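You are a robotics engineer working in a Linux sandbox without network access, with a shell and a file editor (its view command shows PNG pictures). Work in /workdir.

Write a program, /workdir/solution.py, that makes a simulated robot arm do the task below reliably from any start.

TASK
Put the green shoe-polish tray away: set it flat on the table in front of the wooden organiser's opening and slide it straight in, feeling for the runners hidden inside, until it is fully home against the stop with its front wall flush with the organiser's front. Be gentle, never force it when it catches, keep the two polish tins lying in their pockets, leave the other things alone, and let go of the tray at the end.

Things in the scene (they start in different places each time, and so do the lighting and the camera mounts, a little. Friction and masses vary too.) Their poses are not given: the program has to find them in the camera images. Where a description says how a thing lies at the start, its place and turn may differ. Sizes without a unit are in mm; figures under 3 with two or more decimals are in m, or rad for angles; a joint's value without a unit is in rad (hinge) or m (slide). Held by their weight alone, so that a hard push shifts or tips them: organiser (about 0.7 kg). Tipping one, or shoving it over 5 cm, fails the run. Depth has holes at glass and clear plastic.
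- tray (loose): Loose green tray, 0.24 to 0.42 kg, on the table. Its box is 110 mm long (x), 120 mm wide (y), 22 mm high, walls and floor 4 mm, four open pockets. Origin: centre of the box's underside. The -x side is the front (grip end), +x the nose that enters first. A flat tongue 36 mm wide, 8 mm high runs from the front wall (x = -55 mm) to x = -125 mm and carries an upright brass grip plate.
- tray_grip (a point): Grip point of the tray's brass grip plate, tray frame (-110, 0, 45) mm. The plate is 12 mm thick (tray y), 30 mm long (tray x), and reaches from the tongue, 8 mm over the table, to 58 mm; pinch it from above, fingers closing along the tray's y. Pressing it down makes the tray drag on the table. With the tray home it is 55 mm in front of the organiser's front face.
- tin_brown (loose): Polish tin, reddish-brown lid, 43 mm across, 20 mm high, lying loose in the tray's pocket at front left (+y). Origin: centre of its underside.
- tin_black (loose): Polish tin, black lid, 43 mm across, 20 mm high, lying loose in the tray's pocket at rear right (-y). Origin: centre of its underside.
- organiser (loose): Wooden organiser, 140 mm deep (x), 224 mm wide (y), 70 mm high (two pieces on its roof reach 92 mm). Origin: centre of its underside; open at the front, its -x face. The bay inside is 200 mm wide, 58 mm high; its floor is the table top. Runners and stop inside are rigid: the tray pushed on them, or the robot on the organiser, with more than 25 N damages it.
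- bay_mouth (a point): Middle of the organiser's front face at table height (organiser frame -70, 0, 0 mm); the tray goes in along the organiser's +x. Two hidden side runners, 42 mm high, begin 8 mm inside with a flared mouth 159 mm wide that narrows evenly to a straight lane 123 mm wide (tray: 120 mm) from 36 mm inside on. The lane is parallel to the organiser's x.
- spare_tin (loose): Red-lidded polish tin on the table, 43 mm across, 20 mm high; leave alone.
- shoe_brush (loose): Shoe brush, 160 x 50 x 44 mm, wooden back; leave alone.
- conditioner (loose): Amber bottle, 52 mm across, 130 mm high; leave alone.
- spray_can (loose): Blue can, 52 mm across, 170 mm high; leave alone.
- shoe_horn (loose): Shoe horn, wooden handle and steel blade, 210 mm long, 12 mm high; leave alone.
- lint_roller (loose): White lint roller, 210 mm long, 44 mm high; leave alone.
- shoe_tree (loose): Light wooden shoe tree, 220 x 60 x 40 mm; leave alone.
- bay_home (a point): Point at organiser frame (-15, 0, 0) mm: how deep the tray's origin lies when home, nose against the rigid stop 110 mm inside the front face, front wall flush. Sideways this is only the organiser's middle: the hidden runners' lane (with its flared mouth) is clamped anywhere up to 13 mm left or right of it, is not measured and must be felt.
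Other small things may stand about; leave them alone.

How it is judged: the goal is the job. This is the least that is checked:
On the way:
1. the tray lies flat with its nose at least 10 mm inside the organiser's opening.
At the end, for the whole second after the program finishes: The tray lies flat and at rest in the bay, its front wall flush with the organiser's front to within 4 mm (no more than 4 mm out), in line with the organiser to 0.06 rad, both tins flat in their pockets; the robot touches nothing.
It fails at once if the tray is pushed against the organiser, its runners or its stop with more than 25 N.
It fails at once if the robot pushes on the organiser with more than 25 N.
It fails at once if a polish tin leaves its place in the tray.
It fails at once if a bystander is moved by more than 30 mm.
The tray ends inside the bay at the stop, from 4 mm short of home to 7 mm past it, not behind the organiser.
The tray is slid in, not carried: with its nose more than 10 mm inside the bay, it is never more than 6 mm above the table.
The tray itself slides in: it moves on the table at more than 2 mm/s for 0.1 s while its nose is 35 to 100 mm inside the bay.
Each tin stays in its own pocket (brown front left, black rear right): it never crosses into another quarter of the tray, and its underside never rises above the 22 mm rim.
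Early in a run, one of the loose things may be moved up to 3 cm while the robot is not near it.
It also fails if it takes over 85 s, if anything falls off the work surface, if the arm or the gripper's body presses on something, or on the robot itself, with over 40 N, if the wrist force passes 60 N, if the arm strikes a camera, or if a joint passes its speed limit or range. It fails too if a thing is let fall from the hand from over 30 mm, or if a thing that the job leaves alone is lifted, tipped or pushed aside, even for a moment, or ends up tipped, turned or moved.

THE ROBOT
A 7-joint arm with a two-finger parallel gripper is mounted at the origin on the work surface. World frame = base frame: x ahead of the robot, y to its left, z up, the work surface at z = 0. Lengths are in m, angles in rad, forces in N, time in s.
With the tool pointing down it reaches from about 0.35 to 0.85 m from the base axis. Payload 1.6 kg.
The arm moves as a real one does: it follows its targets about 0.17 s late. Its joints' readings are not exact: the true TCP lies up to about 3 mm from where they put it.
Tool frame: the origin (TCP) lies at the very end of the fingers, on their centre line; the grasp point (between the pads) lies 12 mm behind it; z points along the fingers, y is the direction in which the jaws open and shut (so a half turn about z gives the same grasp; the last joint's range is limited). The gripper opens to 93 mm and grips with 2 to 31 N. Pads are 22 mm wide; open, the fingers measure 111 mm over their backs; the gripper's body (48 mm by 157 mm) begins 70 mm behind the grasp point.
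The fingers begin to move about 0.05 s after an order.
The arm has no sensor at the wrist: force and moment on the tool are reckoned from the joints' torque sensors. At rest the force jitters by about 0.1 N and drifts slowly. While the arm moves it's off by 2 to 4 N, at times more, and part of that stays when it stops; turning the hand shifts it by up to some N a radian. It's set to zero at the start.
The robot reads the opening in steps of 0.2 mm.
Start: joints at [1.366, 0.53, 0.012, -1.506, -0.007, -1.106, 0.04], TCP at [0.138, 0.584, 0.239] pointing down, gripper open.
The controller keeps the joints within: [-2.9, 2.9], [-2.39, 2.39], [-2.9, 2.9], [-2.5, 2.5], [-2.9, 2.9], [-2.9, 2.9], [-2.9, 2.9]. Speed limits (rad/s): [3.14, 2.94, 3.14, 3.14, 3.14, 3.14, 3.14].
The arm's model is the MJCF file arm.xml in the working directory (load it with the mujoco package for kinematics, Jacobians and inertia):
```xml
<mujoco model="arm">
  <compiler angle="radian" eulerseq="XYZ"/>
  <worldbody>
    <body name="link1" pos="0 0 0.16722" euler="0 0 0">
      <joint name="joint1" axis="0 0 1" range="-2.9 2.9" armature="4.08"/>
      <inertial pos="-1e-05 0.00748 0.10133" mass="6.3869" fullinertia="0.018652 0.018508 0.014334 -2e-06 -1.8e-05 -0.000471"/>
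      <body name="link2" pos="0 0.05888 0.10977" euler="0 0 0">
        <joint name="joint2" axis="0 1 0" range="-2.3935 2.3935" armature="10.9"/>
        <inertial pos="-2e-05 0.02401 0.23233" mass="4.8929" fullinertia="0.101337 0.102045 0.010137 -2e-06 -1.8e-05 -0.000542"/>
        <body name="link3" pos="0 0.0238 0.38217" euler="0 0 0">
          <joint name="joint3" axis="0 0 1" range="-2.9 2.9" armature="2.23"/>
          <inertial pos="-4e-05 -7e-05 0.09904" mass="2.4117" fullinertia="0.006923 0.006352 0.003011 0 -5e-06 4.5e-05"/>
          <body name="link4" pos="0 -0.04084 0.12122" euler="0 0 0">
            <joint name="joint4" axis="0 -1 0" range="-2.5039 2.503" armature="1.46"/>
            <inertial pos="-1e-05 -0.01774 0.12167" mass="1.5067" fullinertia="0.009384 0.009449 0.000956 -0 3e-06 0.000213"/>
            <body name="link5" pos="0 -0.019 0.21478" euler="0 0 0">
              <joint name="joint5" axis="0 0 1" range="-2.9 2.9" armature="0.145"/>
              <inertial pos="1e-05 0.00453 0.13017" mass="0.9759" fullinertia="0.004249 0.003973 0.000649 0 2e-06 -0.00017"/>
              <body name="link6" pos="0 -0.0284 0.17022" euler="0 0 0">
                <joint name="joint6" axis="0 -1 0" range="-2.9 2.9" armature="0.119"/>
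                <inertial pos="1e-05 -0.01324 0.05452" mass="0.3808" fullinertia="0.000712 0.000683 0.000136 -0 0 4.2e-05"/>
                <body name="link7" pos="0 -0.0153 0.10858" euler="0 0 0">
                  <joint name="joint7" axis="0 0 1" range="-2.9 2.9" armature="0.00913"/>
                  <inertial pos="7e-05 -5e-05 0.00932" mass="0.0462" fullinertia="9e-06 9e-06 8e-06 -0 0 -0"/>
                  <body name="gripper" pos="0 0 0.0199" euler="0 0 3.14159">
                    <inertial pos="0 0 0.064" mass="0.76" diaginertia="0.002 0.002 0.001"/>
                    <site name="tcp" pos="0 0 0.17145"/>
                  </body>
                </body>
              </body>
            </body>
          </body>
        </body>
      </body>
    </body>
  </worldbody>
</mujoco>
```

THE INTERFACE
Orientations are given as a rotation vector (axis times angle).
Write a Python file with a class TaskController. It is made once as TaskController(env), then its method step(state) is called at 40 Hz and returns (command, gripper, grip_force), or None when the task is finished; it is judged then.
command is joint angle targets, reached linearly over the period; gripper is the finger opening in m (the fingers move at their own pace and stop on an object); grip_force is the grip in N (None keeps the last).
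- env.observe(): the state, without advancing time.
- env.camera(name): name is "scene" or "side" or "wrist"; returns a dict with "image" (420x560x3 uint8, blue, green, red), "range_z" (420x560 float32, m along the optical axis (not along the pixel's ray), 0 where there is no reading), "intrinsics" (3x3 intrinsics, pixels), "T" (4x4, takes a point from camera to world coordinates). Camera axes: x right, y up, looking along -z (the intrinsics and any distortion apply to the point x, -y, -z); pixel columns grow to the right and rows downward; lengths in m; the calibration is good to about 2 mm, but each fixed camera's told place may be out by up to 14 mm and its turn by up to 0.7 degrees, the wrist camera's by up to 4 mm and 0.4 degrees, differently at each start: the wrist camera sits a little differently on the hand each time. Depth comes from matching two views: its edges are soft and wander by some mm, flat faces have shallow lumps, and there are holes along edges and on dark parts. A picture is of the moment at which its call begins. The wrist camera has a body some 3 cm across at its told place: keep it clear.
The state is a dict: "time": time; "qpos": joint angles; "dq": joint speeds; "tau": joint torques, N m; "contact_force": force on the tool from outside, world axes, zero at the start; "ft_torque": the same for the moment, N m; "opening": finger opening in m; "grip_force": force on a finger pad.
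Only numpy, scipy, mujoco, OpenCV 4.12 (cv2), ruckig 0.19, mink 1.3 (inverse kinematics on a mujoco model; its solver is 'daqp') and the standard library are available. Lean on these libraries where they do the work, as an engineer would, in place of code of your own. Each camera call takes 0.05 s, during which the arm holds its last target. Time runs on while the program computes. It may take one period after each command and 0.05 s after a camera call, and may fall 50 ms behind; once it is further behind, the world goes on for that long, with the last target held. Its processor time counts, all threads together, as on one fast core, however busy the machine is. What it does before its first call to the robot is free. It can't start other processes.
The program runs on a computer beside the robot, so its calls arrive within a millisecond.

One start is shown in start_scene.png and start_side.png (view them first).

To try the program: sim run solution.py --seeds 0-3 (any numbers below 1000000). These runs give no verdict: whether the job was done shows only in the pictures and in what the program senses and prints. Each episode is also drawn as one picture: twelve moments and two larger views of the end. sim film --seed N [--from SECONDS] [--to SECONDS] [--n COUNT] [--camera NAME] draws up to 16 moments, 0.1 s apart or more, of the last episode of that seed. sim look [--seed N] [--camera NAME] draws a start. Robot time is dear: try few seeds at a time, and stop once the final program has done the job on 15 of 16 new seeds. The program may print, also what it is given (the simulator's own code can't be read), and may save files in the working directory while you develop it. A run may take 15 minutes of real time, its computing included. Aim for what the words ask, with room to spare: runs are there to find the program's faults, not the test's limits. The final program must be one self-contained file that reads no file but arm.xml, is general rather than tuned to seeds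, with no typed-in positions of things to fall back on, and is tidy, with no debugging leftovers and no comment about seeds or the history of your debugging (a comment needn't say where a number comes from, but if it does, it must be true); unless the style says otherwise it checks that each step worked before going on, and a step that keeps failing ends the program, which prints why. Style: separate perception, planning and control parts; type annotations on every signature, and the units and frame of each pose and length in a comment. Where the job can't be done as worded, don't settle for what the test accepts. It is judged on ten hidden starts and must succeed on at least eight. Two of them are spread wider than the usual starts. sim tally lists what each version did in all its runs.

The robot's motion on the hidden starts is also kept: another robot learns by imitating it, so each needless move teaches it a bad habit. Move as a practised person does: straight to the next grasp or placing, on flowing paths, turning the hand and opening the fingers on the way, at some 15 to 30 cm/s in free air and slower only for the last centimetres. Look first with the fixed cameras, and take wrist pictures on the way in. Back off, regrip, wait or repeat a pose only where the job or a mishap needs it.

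View /workdir/start_scene.png

View /workdir/start_side.png

```bash
cd /workdir; ls -la; sim --help; sim run --help; sim look --help; nproc
```

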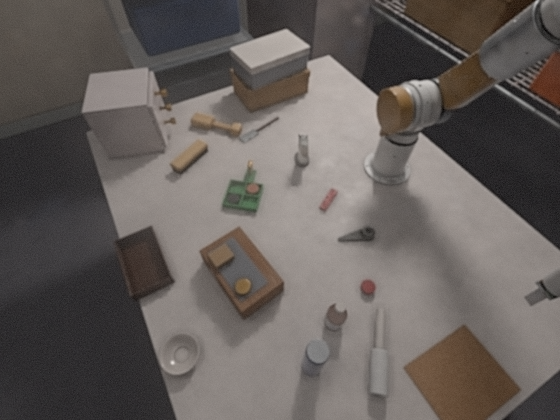

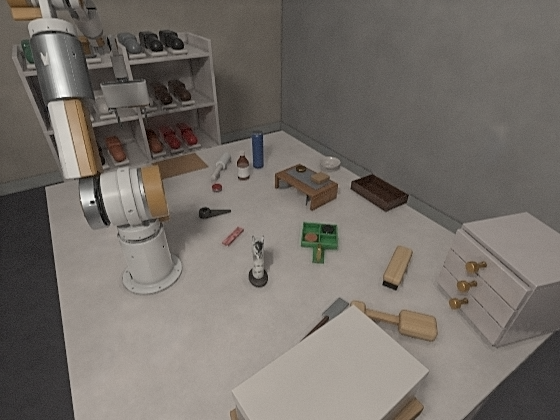

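```text
total 672
drwxr-xr-x  3 agent agent   4096 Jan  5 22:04 .
drwxr-xr-x 23 root  root    4096 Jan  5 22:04 ..
-rw-r--r--  1 agent agent   2404 Jan  1  1970 arm.xml
drwxr-xr-x  2 agent agent   4096 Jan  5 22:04 pics
-rw-r--r--  1 agent agent 328367 Jan  1  1970 start_scene.png
-rw-r--r--  1 agent agent 338442 Jan  1  1970 start_side.png
usage: sim [-h] {run,look,film,tally} ...

positional arguments:
  {run,look,film,tally}

options:
  -h, --help            show this help message and exit
usage: sim run [-h] [--seeds SEEDS] [--film] program

positional arguments:
  program

options:
  -h, --help     show this help message and exit
  --seeds SEEDS
  --film
usage: sim look [-h] [--seed SEED] [--camera CAMERA]

options:
  -h, --help       show this help message and exit
  --seed SEED
  --camera CAMERA
4
```

```bash
cd /workdir; mkdir -p data; cat > cap.py <<'E'
import pickle, time, os, numpy as np
class TaskController:
    def __init__(s, env):
        s.env=env
    def step(s, state):
        d={n:s.env.camera(n) for n in ("scene","side","wrist")}
        d['state']=state
        d['scene2']=s.env.camera('scene')
        f=f"data/cap_{time.time_ns()}.pkl"
        pickle.dump(d,open(f,'wb'))
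        print(f, os.getcwd())
        return None
E
sim run cap.py --seeds 0-11; ls data pics
```

```text
seed 0: ran (1.5 s)
  peaks (forces smoothed over 0.04 s; joint_speed as a share of its limit): {'wrist_N': 0.03, 'joint_speed': 0.0}
  printed:
    data/cap_1799186706002865139.pkl /workdir
seed 1: ran (1.5 s)
  peaks (forces smoothed over 0.04 s; joint_speed as a share of its limit): {'wrist_N': 0.03, 'joint_speed': 0.0}
  printed:
    data/cap_1799186706028719306.pkl /workdir
seed 2: ran (1.5 s)
  peaks (forces smoothed over 0.04 s; joint_speed as a share of its limit): {'wrist_N': 0.03, 'joint_speed': 0.0}
  printed:
    data/cap_1799186706722112063.pkl /workdir
seed 3: ran (1.5 s)
  peaks (forces smoothed over 0.04 s; joint_speed as a share of its limit): {'wrist_N': 0.03, 'joint_speed': 0.0}
  printed:
    data/cap_1799186706199794232.pkl /workdir
seed 4: ran (1.5 s)
  peaks (forces smoothed over 0.04 s; joint_speed as a share of its limit): {'wrist_N': 0.03, 'joint_speed': 0.0}
  printed:
    data/cap_1799186713571837710.pkl /workdir
seed 5: ran (1.5 s)
  peaks (forces smoothed over 0.04 s; joint_speed as a share of its limit): {'wrist_N': 0.03, 'joint_speed': 0.0}
  printed:
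    data/cap_1799186713411706171.pkl /workdir
seed 6: ran (1.5 s)
  peaks (forces smoothed over 0.04 s; joint_speed as a share of its limit): {'wrist_N': 0.03, 'joint_speed': 0.0}
  printed:
    data/cap_1799186714203579745.pkl /workdir
seed 7: ran (1.5 s)
  peaks (forces smoothed over 0.04 s; joint_speed as a share of its limit): {'wrist_N': 0.03, 'joint_speed': 0.0}
  printed:
    data/cap_1799186715072785919.pkl /workdir
seed 8: ran (1.5 s)
  peaks (forces smoothed over 0.04 s; joint_speed as a share of its limit): {'wrist_N': 0.03, 'joint_speed': 0.0}
  printed:
    data/cap_1799186722741708048.pkl /workdir
seed 9: ran (1.5 s)
  peaks (forces smoothed over 0.04 s; joint_speed as a share of its limit): {'wrist_N': 0.03, 'joint_speed': 0.0}
  printed:
    data/cap_1799186725243714522.pkl /workdir
seed 10: ran (1.5 s)
  peaks (forces smoothed over 0.04 s; joint_speed as a share of its limit): {'wrist_N': 0.03, 'joint_speed': 0.0}
  printed:
    data/cap_1799186723405294035.pkl /workdir
seed 11: ran (1.5 s)
  peaks (forces smoothed over 0.04 s; joint_speed as a share of its limit): {'wrist_N': 0.03, 'joint_speed': 0.0}
  printed:
    data/cap_1799186725268190238.pkl /workdir
12 run
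data:
cap_1799186706002865139.pkl
cap_1799186706028719306.pkl
cap_1799186706199794232.pkl
cap_1799186706722112063.pkl
cap_1799186713411706171.pkl
cap_1799186713571837710.pkl
cap_1799186714203579745.pkl
cap_1799186715072785919.pkl
cap_1799186722741708048.pkl
cap_1799186723405294035.pkl
cap_1799186725243714522.pkl
cap_1799186725268190238.pkl

pics:
```

```bash
cd /workdir/data; i=0; for n in 706002865139 706028719306 706722112063 706199794232 713571837710 713411706171 714203579745 715072785919 722741708048 725243714522 723405294035 725268190238; do mv cap_1799186$n.pkl s$i.pkl; i=$((i+1)); done; cd ..
cat > v.py <<'E'
import pickle,numpy as np,cv2
np.set_printoptions(precision=3,suppress=True,linewidth=150)
D=[pickle.load(open(f'data/s{i}.pkl','rb')) for i in range(12)]
for n in ('scene','side','wrist'):
    print(n,D[0][n].keys());print(D[0][n]['intrinsics']);print(D[0][n]['T']);print(D[1][n]['T'],D[1][n]['intrinsics'])
    for k in D[0][n]:
        if k not in('image','range_z','intrinsics','T'):print(k,D[0][n][k])
    cv2.imwrite(f'pics/{n}.png',np.vstack([np.hstack([D[r*3+c][n]['image'] for c in range(3)]) for r in range(4)]))
print(D[0]['state']);print(D[1]['state'])
E
python v.py
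```

View /workdir/pics/scene.png

View /workdir/pics/side.png

View /workdir/pics/wrist.png

```text
scene dict_keys(['image', 'range_z', 'intrinsics', 'T'])
[[325.273   0.    277.882]
 [  0.    325.273 205.978]
 [  0.      0.      1.   ]]
[[-0.884 -0.382  0.271  0.73 ]
 [ 0.468 -0.736  0.489  0.52 ]
 [ 0.013  0.559  0.829  0.928]
 [ 0.     0.     0.     1.   ]]
[[-0.871 -0.406  0.276  0.736]
 [ 0.491 -0.726  0.481  0.501]
 [ 0.005  0.555  0.832  0.882]
 [ 0.     0.     0.     1.   ]] [[325.273   0.    277.882]
 [  0.    325.273 205.978]
 [  0.      0.      1.   ]]
side dict_keys(['image', 'range_z', 'intrinsics', 'T'])
[[335.205   0.    278.485]
 [  0.    335.205 211.091]
 [  0.      0.      1.   ]]
[[ 0.845  0.308 -0.437 -0.049]
 [-0.535  0.488 -0.69  -0.82 ]
 [ 0.001  0.817  0.577  0.728]
 [ 0.     0.     0.     1.   ]]
[[ 0.832  0.343 -0.437 -0.05 ]
 [-0.554  0.479 -0.68  -0.806]
 [-0.024  0.808  0.589  0.744]
 [ 0.     0.     0.     1.   ]] [[335.205   0.    278.485]
 [  0.    335.205 211.091]
 [  0.      0.      1.   ]]
wrist dict_keys(['image', 'range_z', 'intrinsics', 'T'])
[[309.688   0.    279.964]
 [  0.    309.688 211.645]
 [  0.      0.      1.   ]]
[[ 0.973  0.223  0.057  0.152]
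 [-0.23   0.942  0.244  0.649]
 [ 0.001 -0.25   0.968  0.389]
 [ 0.     0.     0.     1.   ]]
[[ 0.973  0.223  0.057  0.152]
 [-0.23   0.942  0.244  0.649]
 [ 0.001 -0.25   0.968  0.389]
 [ 0.     0.     0.     1.   ]] [[309.688   0.    279.964]
 [  0.    309.688 211.645]
 [  0.      0.      1.   ]]
{'time': 0.0, 'qpos': array([ 1.366,  0.531,  0.012, -1.506, -0.007, -1.106,  0.04 ]), 'dq': array([-0.   , -0.   , -0.001, -0.001,  0.001,  0.002, -0.   ]), 'tau': array([ -0.067, -29.289,  -1.239,   8.636,  -0.43 ,   0.015,   0.063]), 'contact_force': array([0., 0., 0.]), 'ft_torque': array([-0.002, -0.001, -0.002]), 'grip_force': 0.0, 'opening': 0.093248}
{'time': 0.0, 'qpos': array([ 1.366,  0.531,  0.012, -1.506, -0.007, -1.106,  0.04 ]), 'dq': array([-0.   , -0.   ,  0.   , -0.   ,  0.001,  0.001,  0.   ]), 'tau': array([ -0.058, -29.221,  -1.206,   8.717,  -0.369,   0.042,   0.062]), 'contact_force': array([0., 0., 0.]), 'ft_torque': array([ 0.002, -0.005,  0.002]), 'grip_force': 0.0, 'opening': 0.093248}
```

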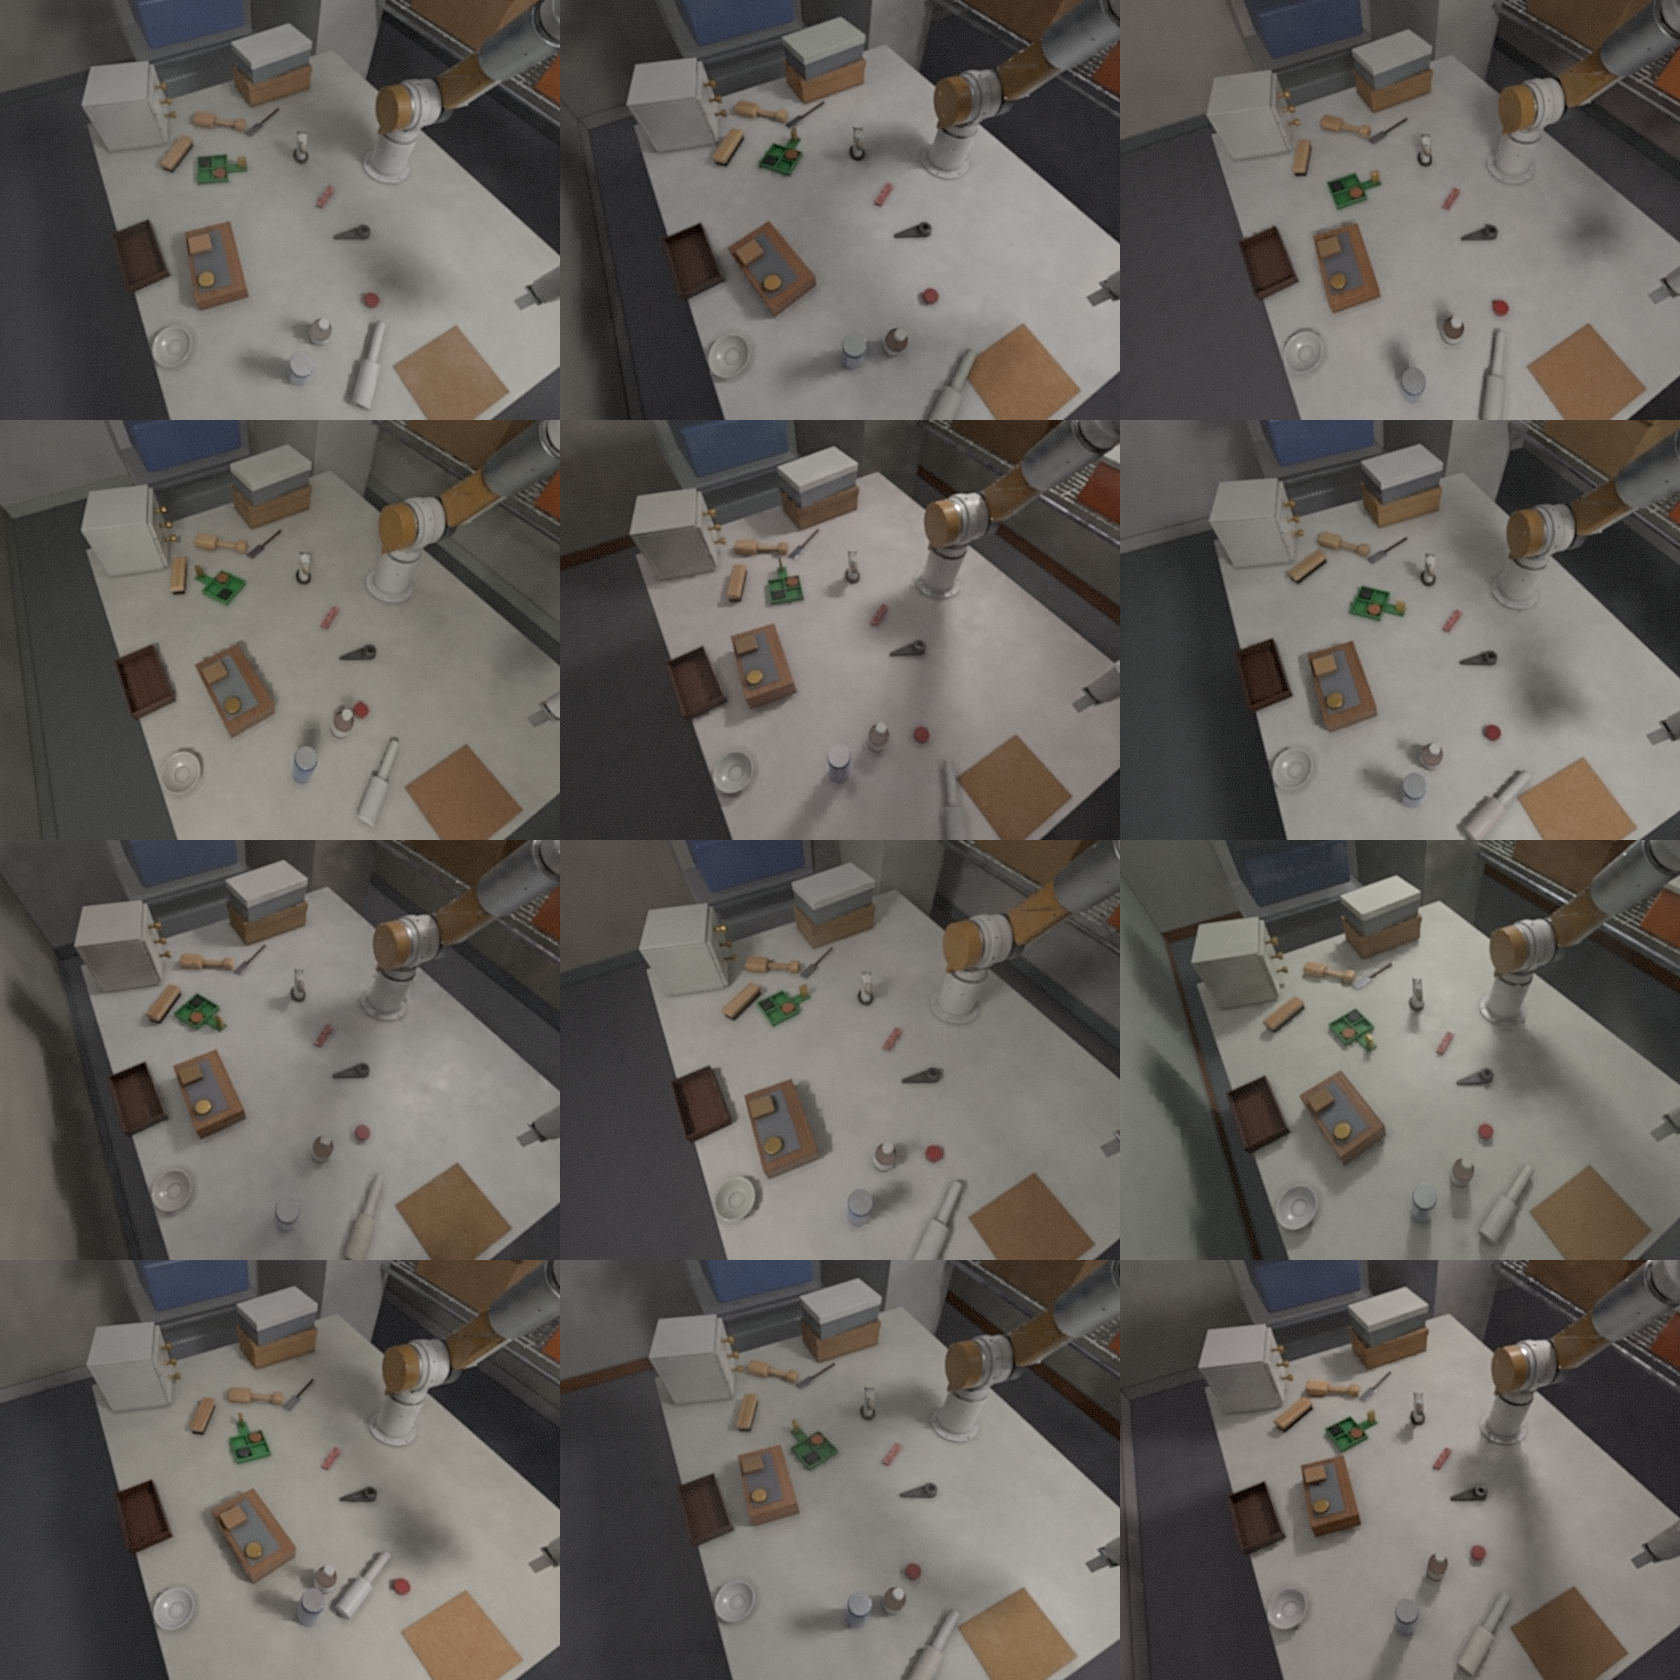

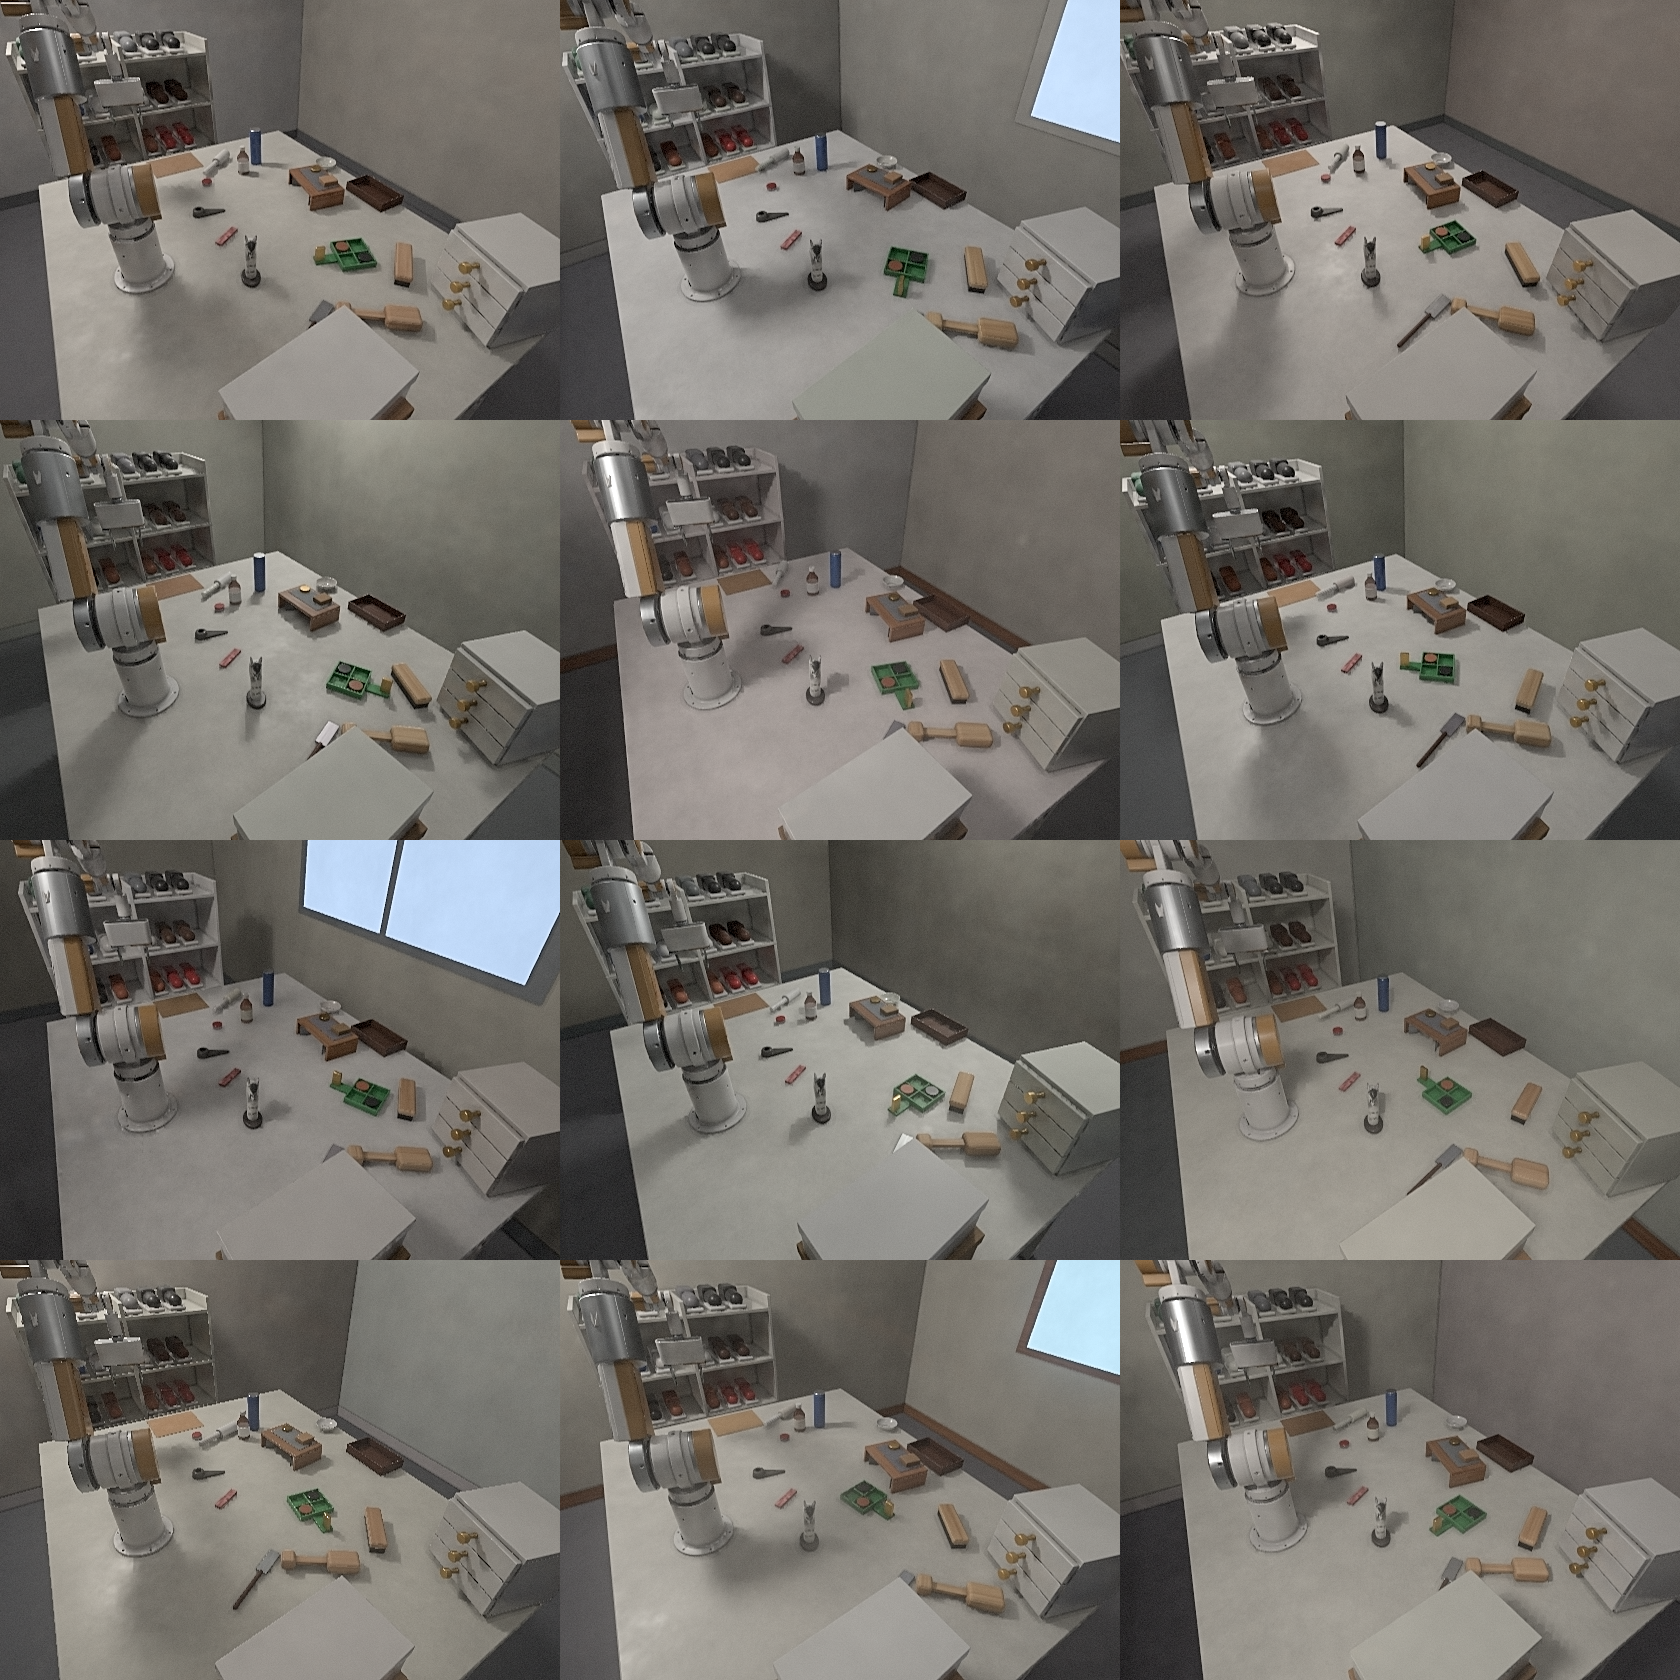

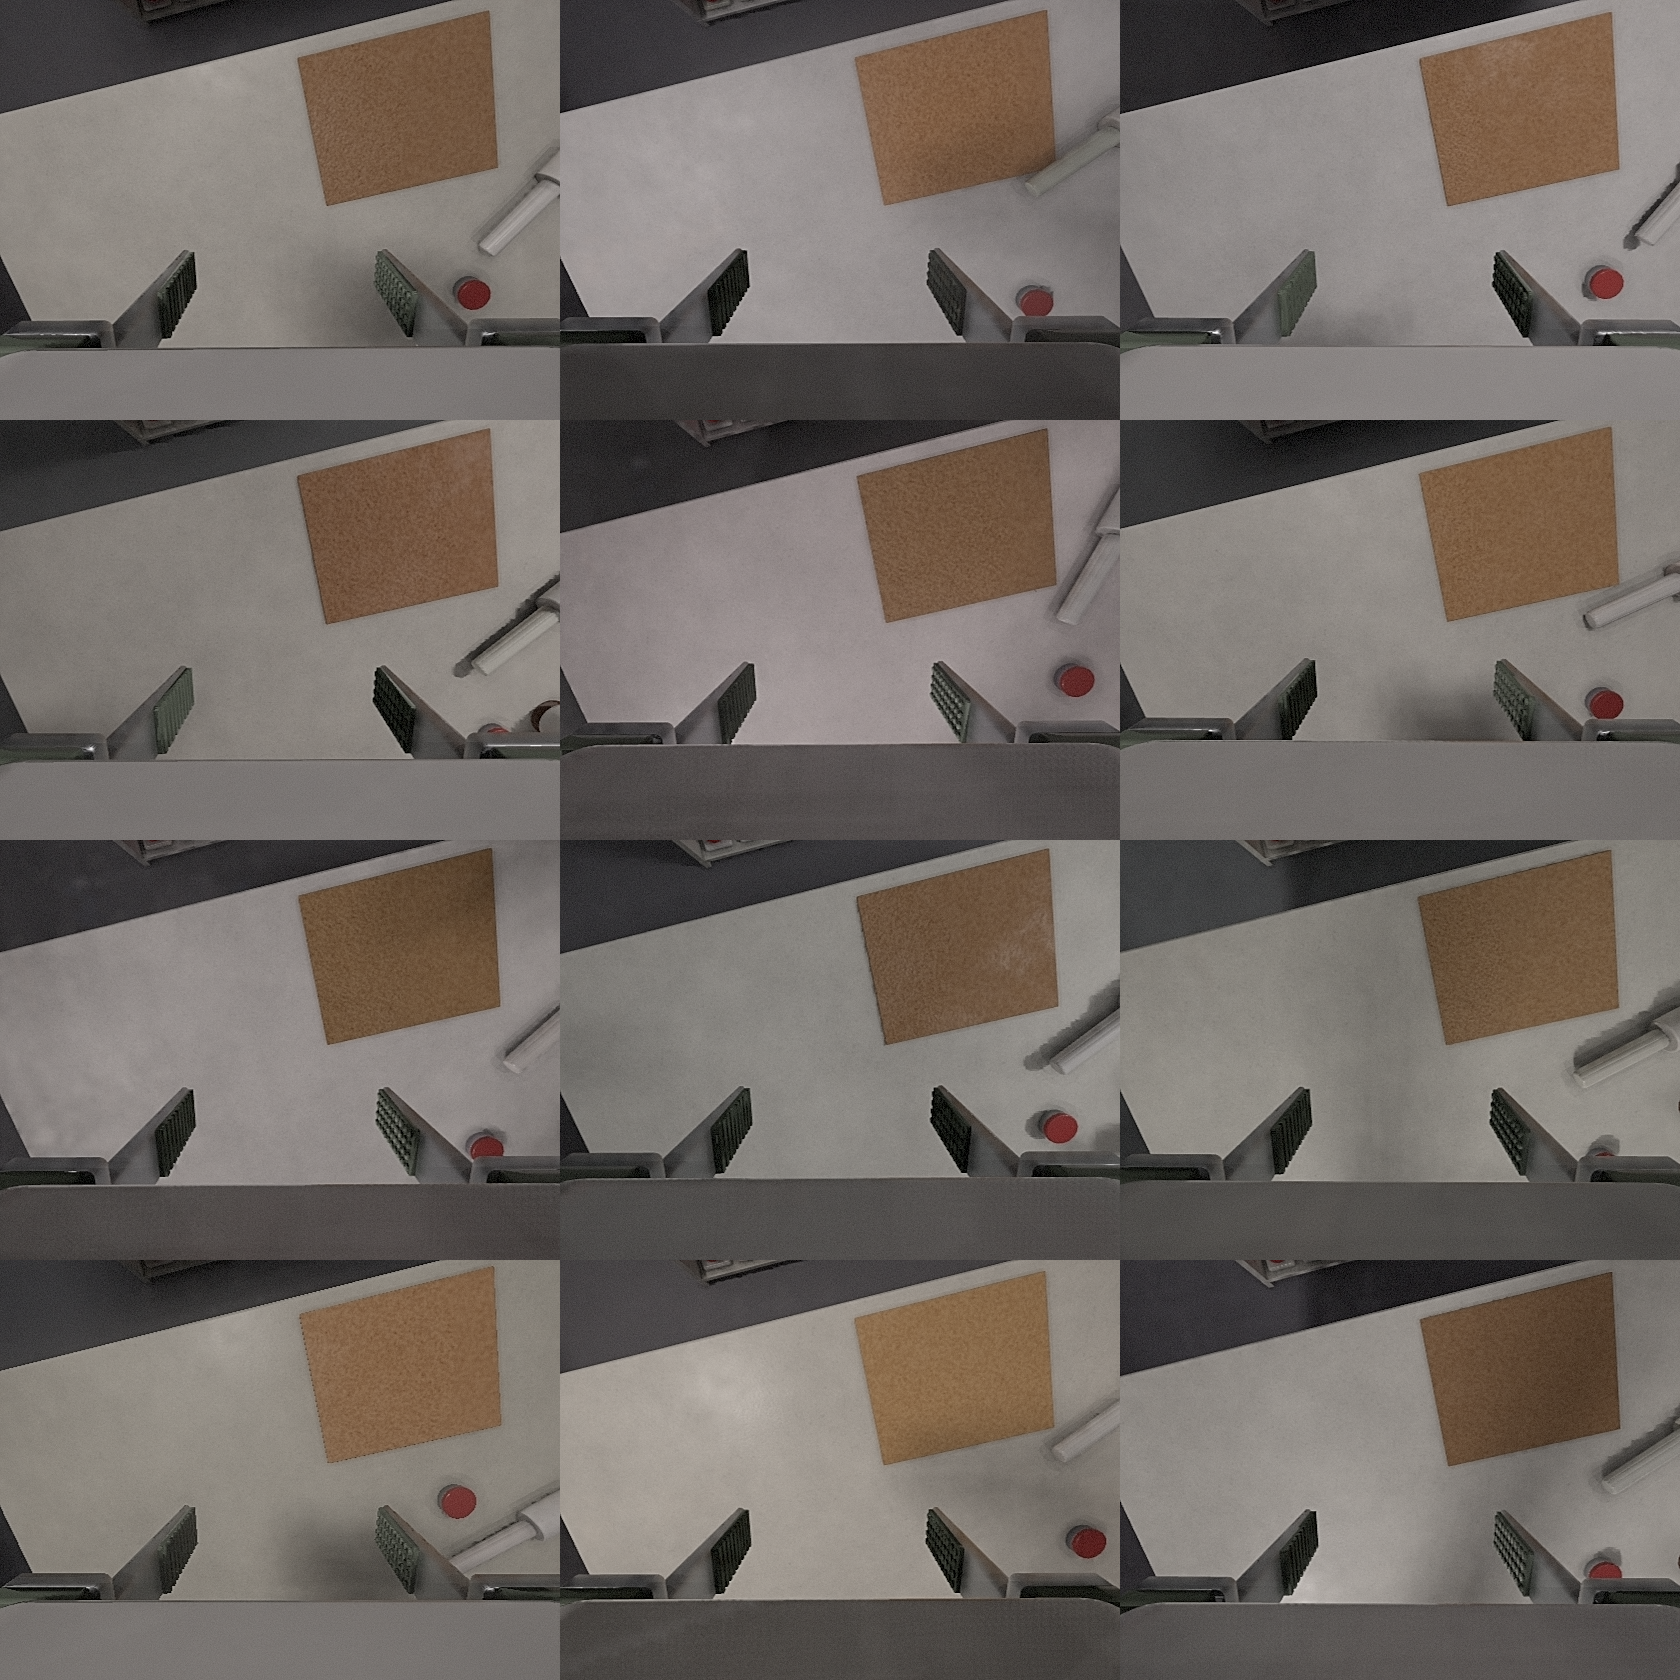

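```bash
cd /workdir; cat > v.py <<'E'
import pickle,numpy as np,cv2,mujoco
np.set_printoptions(precision=4,suppress=True,linewidth=150)
def cloud(c):
    K=c['intrinsics'];z=c['range_z'];v,u=np.mgrid[:420,:560]
    p=np.stack([(u-K[0,2])/K[0,0]*z,-(v-K[1,2])/K[1,1]*z,-z],-1)
    return p@c['T'][:3,:3].T+c['T'][:3,3], z>0
rows=[]
for i in (0,3,10):
    D=pickle.load(open(f'data/s{i}.pkl','rb'));row=[]
    for n in('scene','side'):
        P,ok=cloud(D[n]);p=P[ok];col=D[n]['image'][ok]
        m=(p[:,0]>0.1)&(p[:,0]<.9)&(abs(p[:,1])<.5)&(p[:,2]<.3)&(p[:,2]>-.05)
        p=p[m];col=col[m]
        t=abs(p[:,2])<.03
        for _ in range(4):
            A=np.c_[p[:,:2],np.ones(len(p))];w=np.linalg.lstsq(A[t],p[t,2],rcond=None)[0];r=p[:,2]-A@w;t=abs(r)<.006
        print(i,n,w,r[t].std())
        o=np.argsort(r);im=np.zeros((500,400,3),np.uint8);h=im.copy()
        cm=cv2.applyColorMap(np.clip((r+.01)/.11*255,0,255).astype(np.uint8)[:,None],cv2.COLORMAP_TURBO)[:,0]
        for k in o:
            c=(int((p[k,0]-.1)*500),int((.5-p[k,1])*500))
            cv2.circle(im,c,1,col[k].tolist(),-1);cv2.circle(h,c,1,cm[k].tolist(),-1)
        row+=[im,h]
    rows.append(np.hstack(row))
cv2.imwrite('pics/top.png',np.vstack(rows))
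m=mujoco.MjModel.from_xml_path('arm.xml');d=mujoco.MjData(m);d.qpos[:]=D['state']['qpos'];mujoco.mj_forward(m,d)
T=np.eye(4);T[:3,:3]=d.site_xmat[0].reshape(3,3);T[:3,3]=d.site_xpos[0];print(T);print(np.linalg.inv(T)@D['wrist']['T'])
E
python v.py
```

View /workdir/pics/top.png

```text
0 scene [-0.0076  0.0083  0.0086] 0.0020663631522365327
0 side [-0.0096  0.0053 -0.0046] 0.0020761233558253783
3 scene [ 0.0031 -0.0044 -0.0031] 0.002017903971018895
3 side [ 0.0021 -0.0121 -0.0125] 0.0019789099512782706
10 scene [ 0.0053  0.0046 -0.0017] 0.002016066548847503
10 side [-0.0056  0.0081  0.0079] 0.0020173584882392437
[[ 0.2297  0.9733 -0.0004  0.1377]
 [ 0.9733 -0.2297 -0.0013  0.5837]
 [-0.0014 -0.0001 -1.      0.2378]
 [ 0.      0.      0.      1.    ]]
[[-0.0004  0.9685  0.2488  0.0669]
 [ 1.      0.0006 -0.0008 -0.0011]
 [-0.0009  0.2488 -0.9685 -0.1516]
 [ 0.      0.      0.      1.    ]]
```

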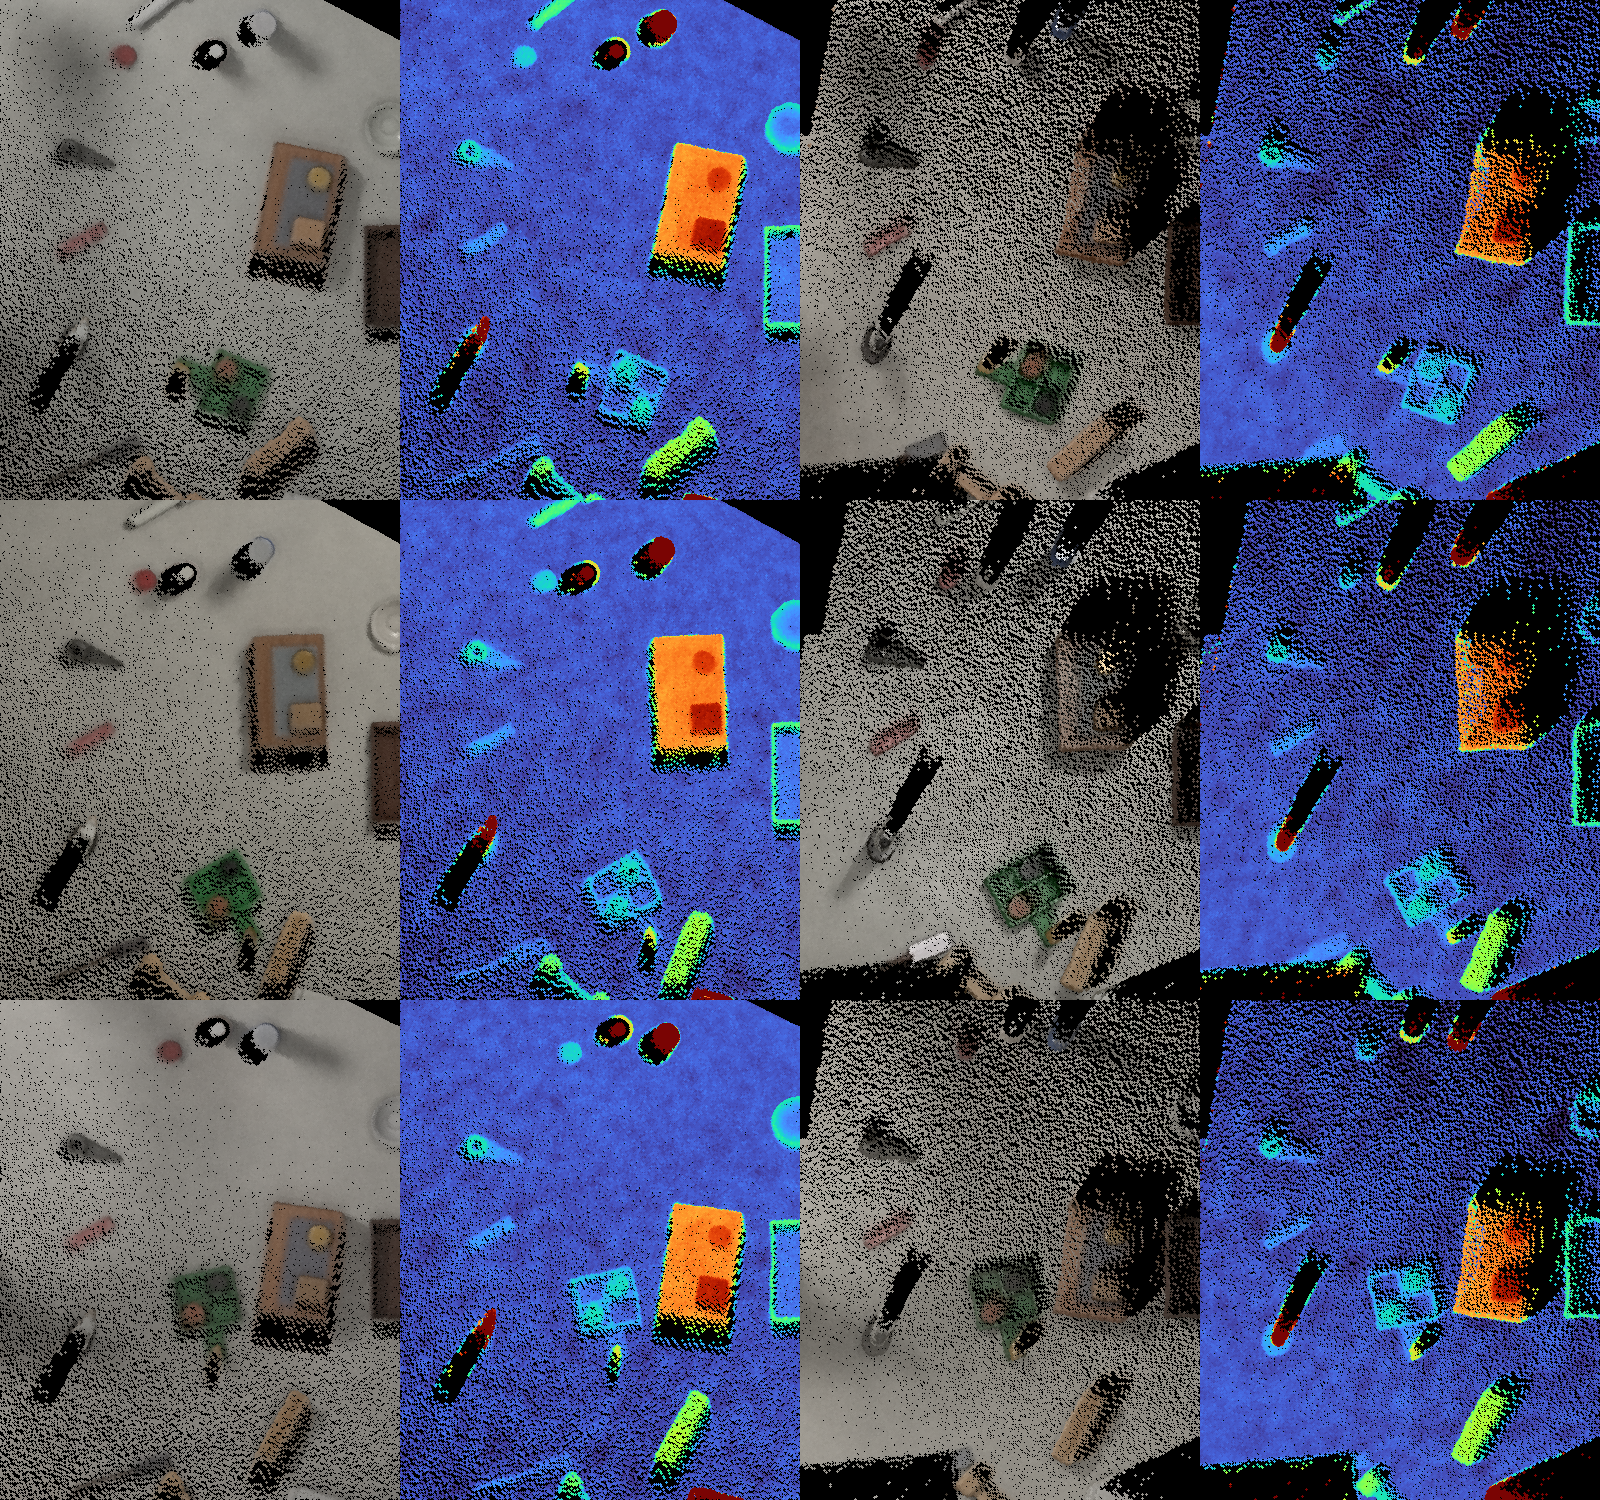

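```bash
cd /workdir; cat > base.py <<'E'
from __future__ import annotations
from dataclasses import dataclass
import cv2, mink, mujoco, numpy as np
from scipy.spatial.transform import Rotation
from scipy.interpolate import BSpline
from scipy.ndimage import gaussian_filter1d
cv2.setNumThreads(1)
DT=0.025
def wrap(a): return (a+np.pi)%(2*np.pi)-np.pi
def rotz(a): return np.array([[np.cos(a),-np.sin(a),0],[np.sin(a),np.cos(a),0],[0,0,1.]])
def shifted(pose,off): return np.r_[pose[:3]+rotz(pose[3])@np.asarray(off,float),pose[3]]
class View:
    def __init__(s,shot):
        s.image,s.depth,s.K=shot['image'],shot['range_z'],shot['intrinsics']
        s.R,s.eye=shot['T'][:3,:3].copy(),shot['T'][:3,3].copy()
    def points(s,mask=None,stride=1):
        ok=s.depth>0 if mask is None else mask&(s.depth>0)
        v,u=np.nonzero(ok[::stride,::stride]);v=v*stride;u=u*stride;z=s.depth[v,u]
        return np.stack([(u-s.K[0,2])/s.K[0,0]*z,(s.K[1,2]-v)/s.K[1,1]*z,-z],1)@s.R.T+s.eye
    def project(s,p):
        c=(p-s.eye)@s.R;z=np.maximum(-c[:,2],1e-3)
        return np.c_[s.K[0,2]+s.K[0,0]*c[:,0]/z,s.K[1,2]-s.K[1,1]*c[:,1]/z]
    def plane(s):
        p=s.points(stride=5);p=p[(abs(p[:,2])<.04)&(np.hypot(p[:,0],p[:,1])<.9)&(p[:,0]>0)]
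        A=np.c_[p[:,:2]-s.eye[:2],np.ones(len(p))];w=np.array([0,0,np.median(p[:,2])])
        for tol in(.015,.008,.004,.003):
            t=abs(p[:,2]-A@w)<tol;w=np.linalg.lstsq(A[t],p[t,2],rcond=None)[0]
        return w
    def level(s):
        w=s.plane();s.R=Rotation.from_rotvec([-w[1],w[0],0]).as_matrix()@s.R;s.eye[2]-=w[2];return s
    def green(s):
        b,g,r=cv2.split(cv2.GaussianBlur(s.image,(3,3),0).astype(np.float32))
        return (g-np.maximum(r,b))/(g+10)
CELL=.004
def raster(p,lo,n):
    ij=np.floor((p[:,:2]-lo)/CELL).astype(int);ij=ij[((ij>=0)&(ij<n)).all(1)]
    g=np.zeros((n,n),np.uint8);g[ij[:,1],ij[:,0]]=1
    return cv2.morphologyEx(g,cv2.MORPH_CLOSE,np.ones((3,3),np.uint8))
YAWS=np.radians(np.arange(-180,180,4))
def stencils(rects,half):
    n=int(half/CELL);y,x=np.mgrid[-n:n+1,-n:n+1]*CELL;out=[]
    for a in YAWS:
        u=x*np.cos(a)+y*np.sin(a);v=-x*np.sin(a)+y*np.cos(a)
        d=np.min([np.maximum(np.maximum(x0-u,u-x1),abs(v)-h) for x0,x1,h in rects],0)
        inside=np.clip(.5-d/CELL,0,1);near=np.clip(.5-(d-.012)/CELL,0,1)
        out.append(((2*inside-near)/inside.sum()).astype(np.float32))
    return out
TS=stencils([(-.055,.055,.06),(-.125,-.05,.018)],.14);OS=stencils([(-.07,.07,.112)],.148)
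def match(p,c,st):
    n=len(st[0])+20;lo=c-n*CELL/2;g=raster(p,lo,n).astype(np.float32);sc=[];xy=[]
    for t in st:
        _,m,_,at=cv2.minMaxLoc(cv2.matchTemplate(g,t,cv2.TM_CCORR));sc.append(m);xy.append(lo+(np.array(at)+len(t)/2)*CELL)
    return np.array(sc),np.array(xy)
def blobs(p,amin,amax):
    lo=np.array([-1.,-1.]);p=p[(np.hypot(p[:,0],p[:,1])<.95)&(np.hypot(p[:,0],p[:,1])>.2)]
    n,l,st,c=cv2.connectedComponentsWithStats(cv2.dilate(raster(p,lo,500),np.ones((3,3),np.uint8)))
    return [lo+(c[i]+.5)*CELL for i in range(1,n) if amin<st[i,4]*CELL**2<amax]
def find_tray(views):
    res=[]
    for v in views:
        p=v.points(v.green()>.13);p=p[(p[:,2]>-.01)&(p[:,2]<.035)]
        r=[match(p,c,TS) for c in blobs(p,.005,.04)]
        if r:res.append(max(r,key=lambda a:a[0].max()))
    sc=np.mean([r[0] for r in res],0);k=sc.argmax()
    alt=sc[abs(wrap(YAWS-YAWS[k]))>.6].max()
    return np.r_[np.mean([r[1][k] for r in res],0),0,YAWS[k]],sc[k],alt,[YAWS[r[0].argmax()].round(2) for r in res]
def find_org(v):
    p=v.points();p=p[(p[:,2]>.058)&(p[:,2]<.1)]
    sc,xy=max([match(p,c,OS) for c in blobs(p,.018,.07)],key=lambda a:a[0].max())
    k=sc.argmax();a=YAWS[k]
    if xy[k]@[np.cos(a),np.sin(a)]<0:a=wrap(a+np.pi)
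    return np.r_[xy[k],0,a],sc[k]
class Arm:
    def __init__(s):
        s.m=mujoco.MjModel.from_xml_path('arm.xml');s.c=mink.Configuration(s.m);s.d=mujoco.MjData(s.m)
        s.t=mink.FrameTask('tcp','site',1.,.3);s.p=mink.PostureTask(s.m,[0,0,.01,0,.01,0,0]);s.p.set_target(np.zeros(7))
        s.l=[mink.ConfigurationLimit(s.m,min_distance_from_limits=.08)]
    def T(s,q):
        s.d.qpos[:]=q;mujoco.mj_kinematics(s.m,s.d);return s.d.site_xpos[0].copy(),s.d.site_xmat[0].reshape(3,3).copy()
    def fk(s,q):
        p,R=s.T(q);return np.r_[p,np.arctan2(R[1,0],R[0,0])]
    def ik(s,pose):
        s.t.set_target(mink.SE3.from_rotation_and_translation(mink.SO3.from_matrix(rotz(pose[3])@np.diag([1.,-1,-1])),pose[:3]))
        for _ in range(3): s.c.integrate_inplace(mink.solve_ik(s.c,[s.t,s.p],DT,'daqp',1e-6,limits=s.l),DT)
        return s.c.q.copy()
E
cat > t.py <<'E'
from base import *
import pickle,time
np.set_printoptions(precision=3,suppress=True,linewidth=150)
for i in range(12):
    D=pickle.load(open(f'data/s{i}.pkl','rb'));t=time.time();V=[View(D[n]).level() for n in('scene','side')]
    print(i,*find_tray(V),*find_org(V[0]),round(time.time()-t,3))
p=V[0].points();m=np.hypot(p[:,0]-.26,p[:,1]+.17)<.06;print(p[m,2].max())
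E
python t.py
```

```text
0 [ 0.578 -0.28   0.    -0.349] 0.6287563741207123 0.5518705248832703 [np.float64(-0.42), np.float64(-0.35)] [ 0.706  0.082  0.    -0.209] 0.9578570127487183 0.326
1 [ 0.526 -0.295  0.     0.628] 0.6727978885173798 0.5659575760364532 [np.float64(0.63), np.float64(0.7)] [0.714 0.083 0.    0.209] 0.9455273747444153 0.278
2 [ 0.58  -0.184  0.    -0.07 ] 0.6364700198173523 0.5321114808320999 [np.float64(-0.07), np.float64(-0.07)] [ 0.696  0.088  0.    -0.14 ] 0.9535648226737976 0.293
3 [ 0.544 -0.272  0.     2.094] 0.6565307080745697 0.570760577917099 [np.float64(2.09), np.float64(2.09)] [0.677 0.117 0.    0.07 ] 0.9455604553222656 0.281
4 [ 0.51  -0.253  0.     1.257] 0.5986830294132233 0.49948400259017944 [np.float64(1.26), np.float64(1.19)] [ 0.705  0.006  0.    -0.14 ] 0.9358473420143127 0.241
5 [ 0.503 -0.173  0.    -0.768] 0.6711120903491974 0.5629983842372894 [np.float64(-0.77), np.float64(-0.77)] [ 0.709  0.092  0.    -0.07 ] 0.9535669684410095 0.224
6 [ 0.625 -0.282  0.    -1.117] 0.6575350165367126 0.5717030167579651 [np.float64(-1.12), np.float64(-1.12)] [ 0.712  0.046  0.    -0.07 ] 0.9361173510551453 0.221
7 [ 0.554 -0.282  0.     0.14 ] 0.5474424958229065 0.4968109428882599 [np.float64(0.14), np.float64(0.14)] [ 0.717  0.136  0.    -0.14 ] 0.9509485960006714 0.227
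8 [ 0.524 -0.217  0.    -1.396] 0.6296777427196503 0.5341671705245972 [np.float64(-1.4), np.float64(-1.4)] [0.701 0.094 0.    0.14 ] 0.9544658660888672 0.23
9 [ 0.499 -0.147  0.     1.396] 0.6376682221889496 0.5323216021060944 [np.float64(1.4), np.float64(1.33)] [0.623 0.158 0.    0.14 ] 0.9402047991752625 0.224
10 [ 0.513 -0.105  0.     1.745] 0.46953390538692474 0.39869315922260284 [np.float64(1.82), np.float64(1.61)] [ 0.697 -0.034  0.    -0.14 ] 0.9528539776802063 0.226
11 [ 0.533 -0.237  0.     0.14 ] 0.629254937171936 0.5241912454366684 [np.float64(0.14), np.float64(0.14)] [ 0.674 -0.014  0.    -0.209] 0.9390304088592529 0.224
0.1374996146620121
```

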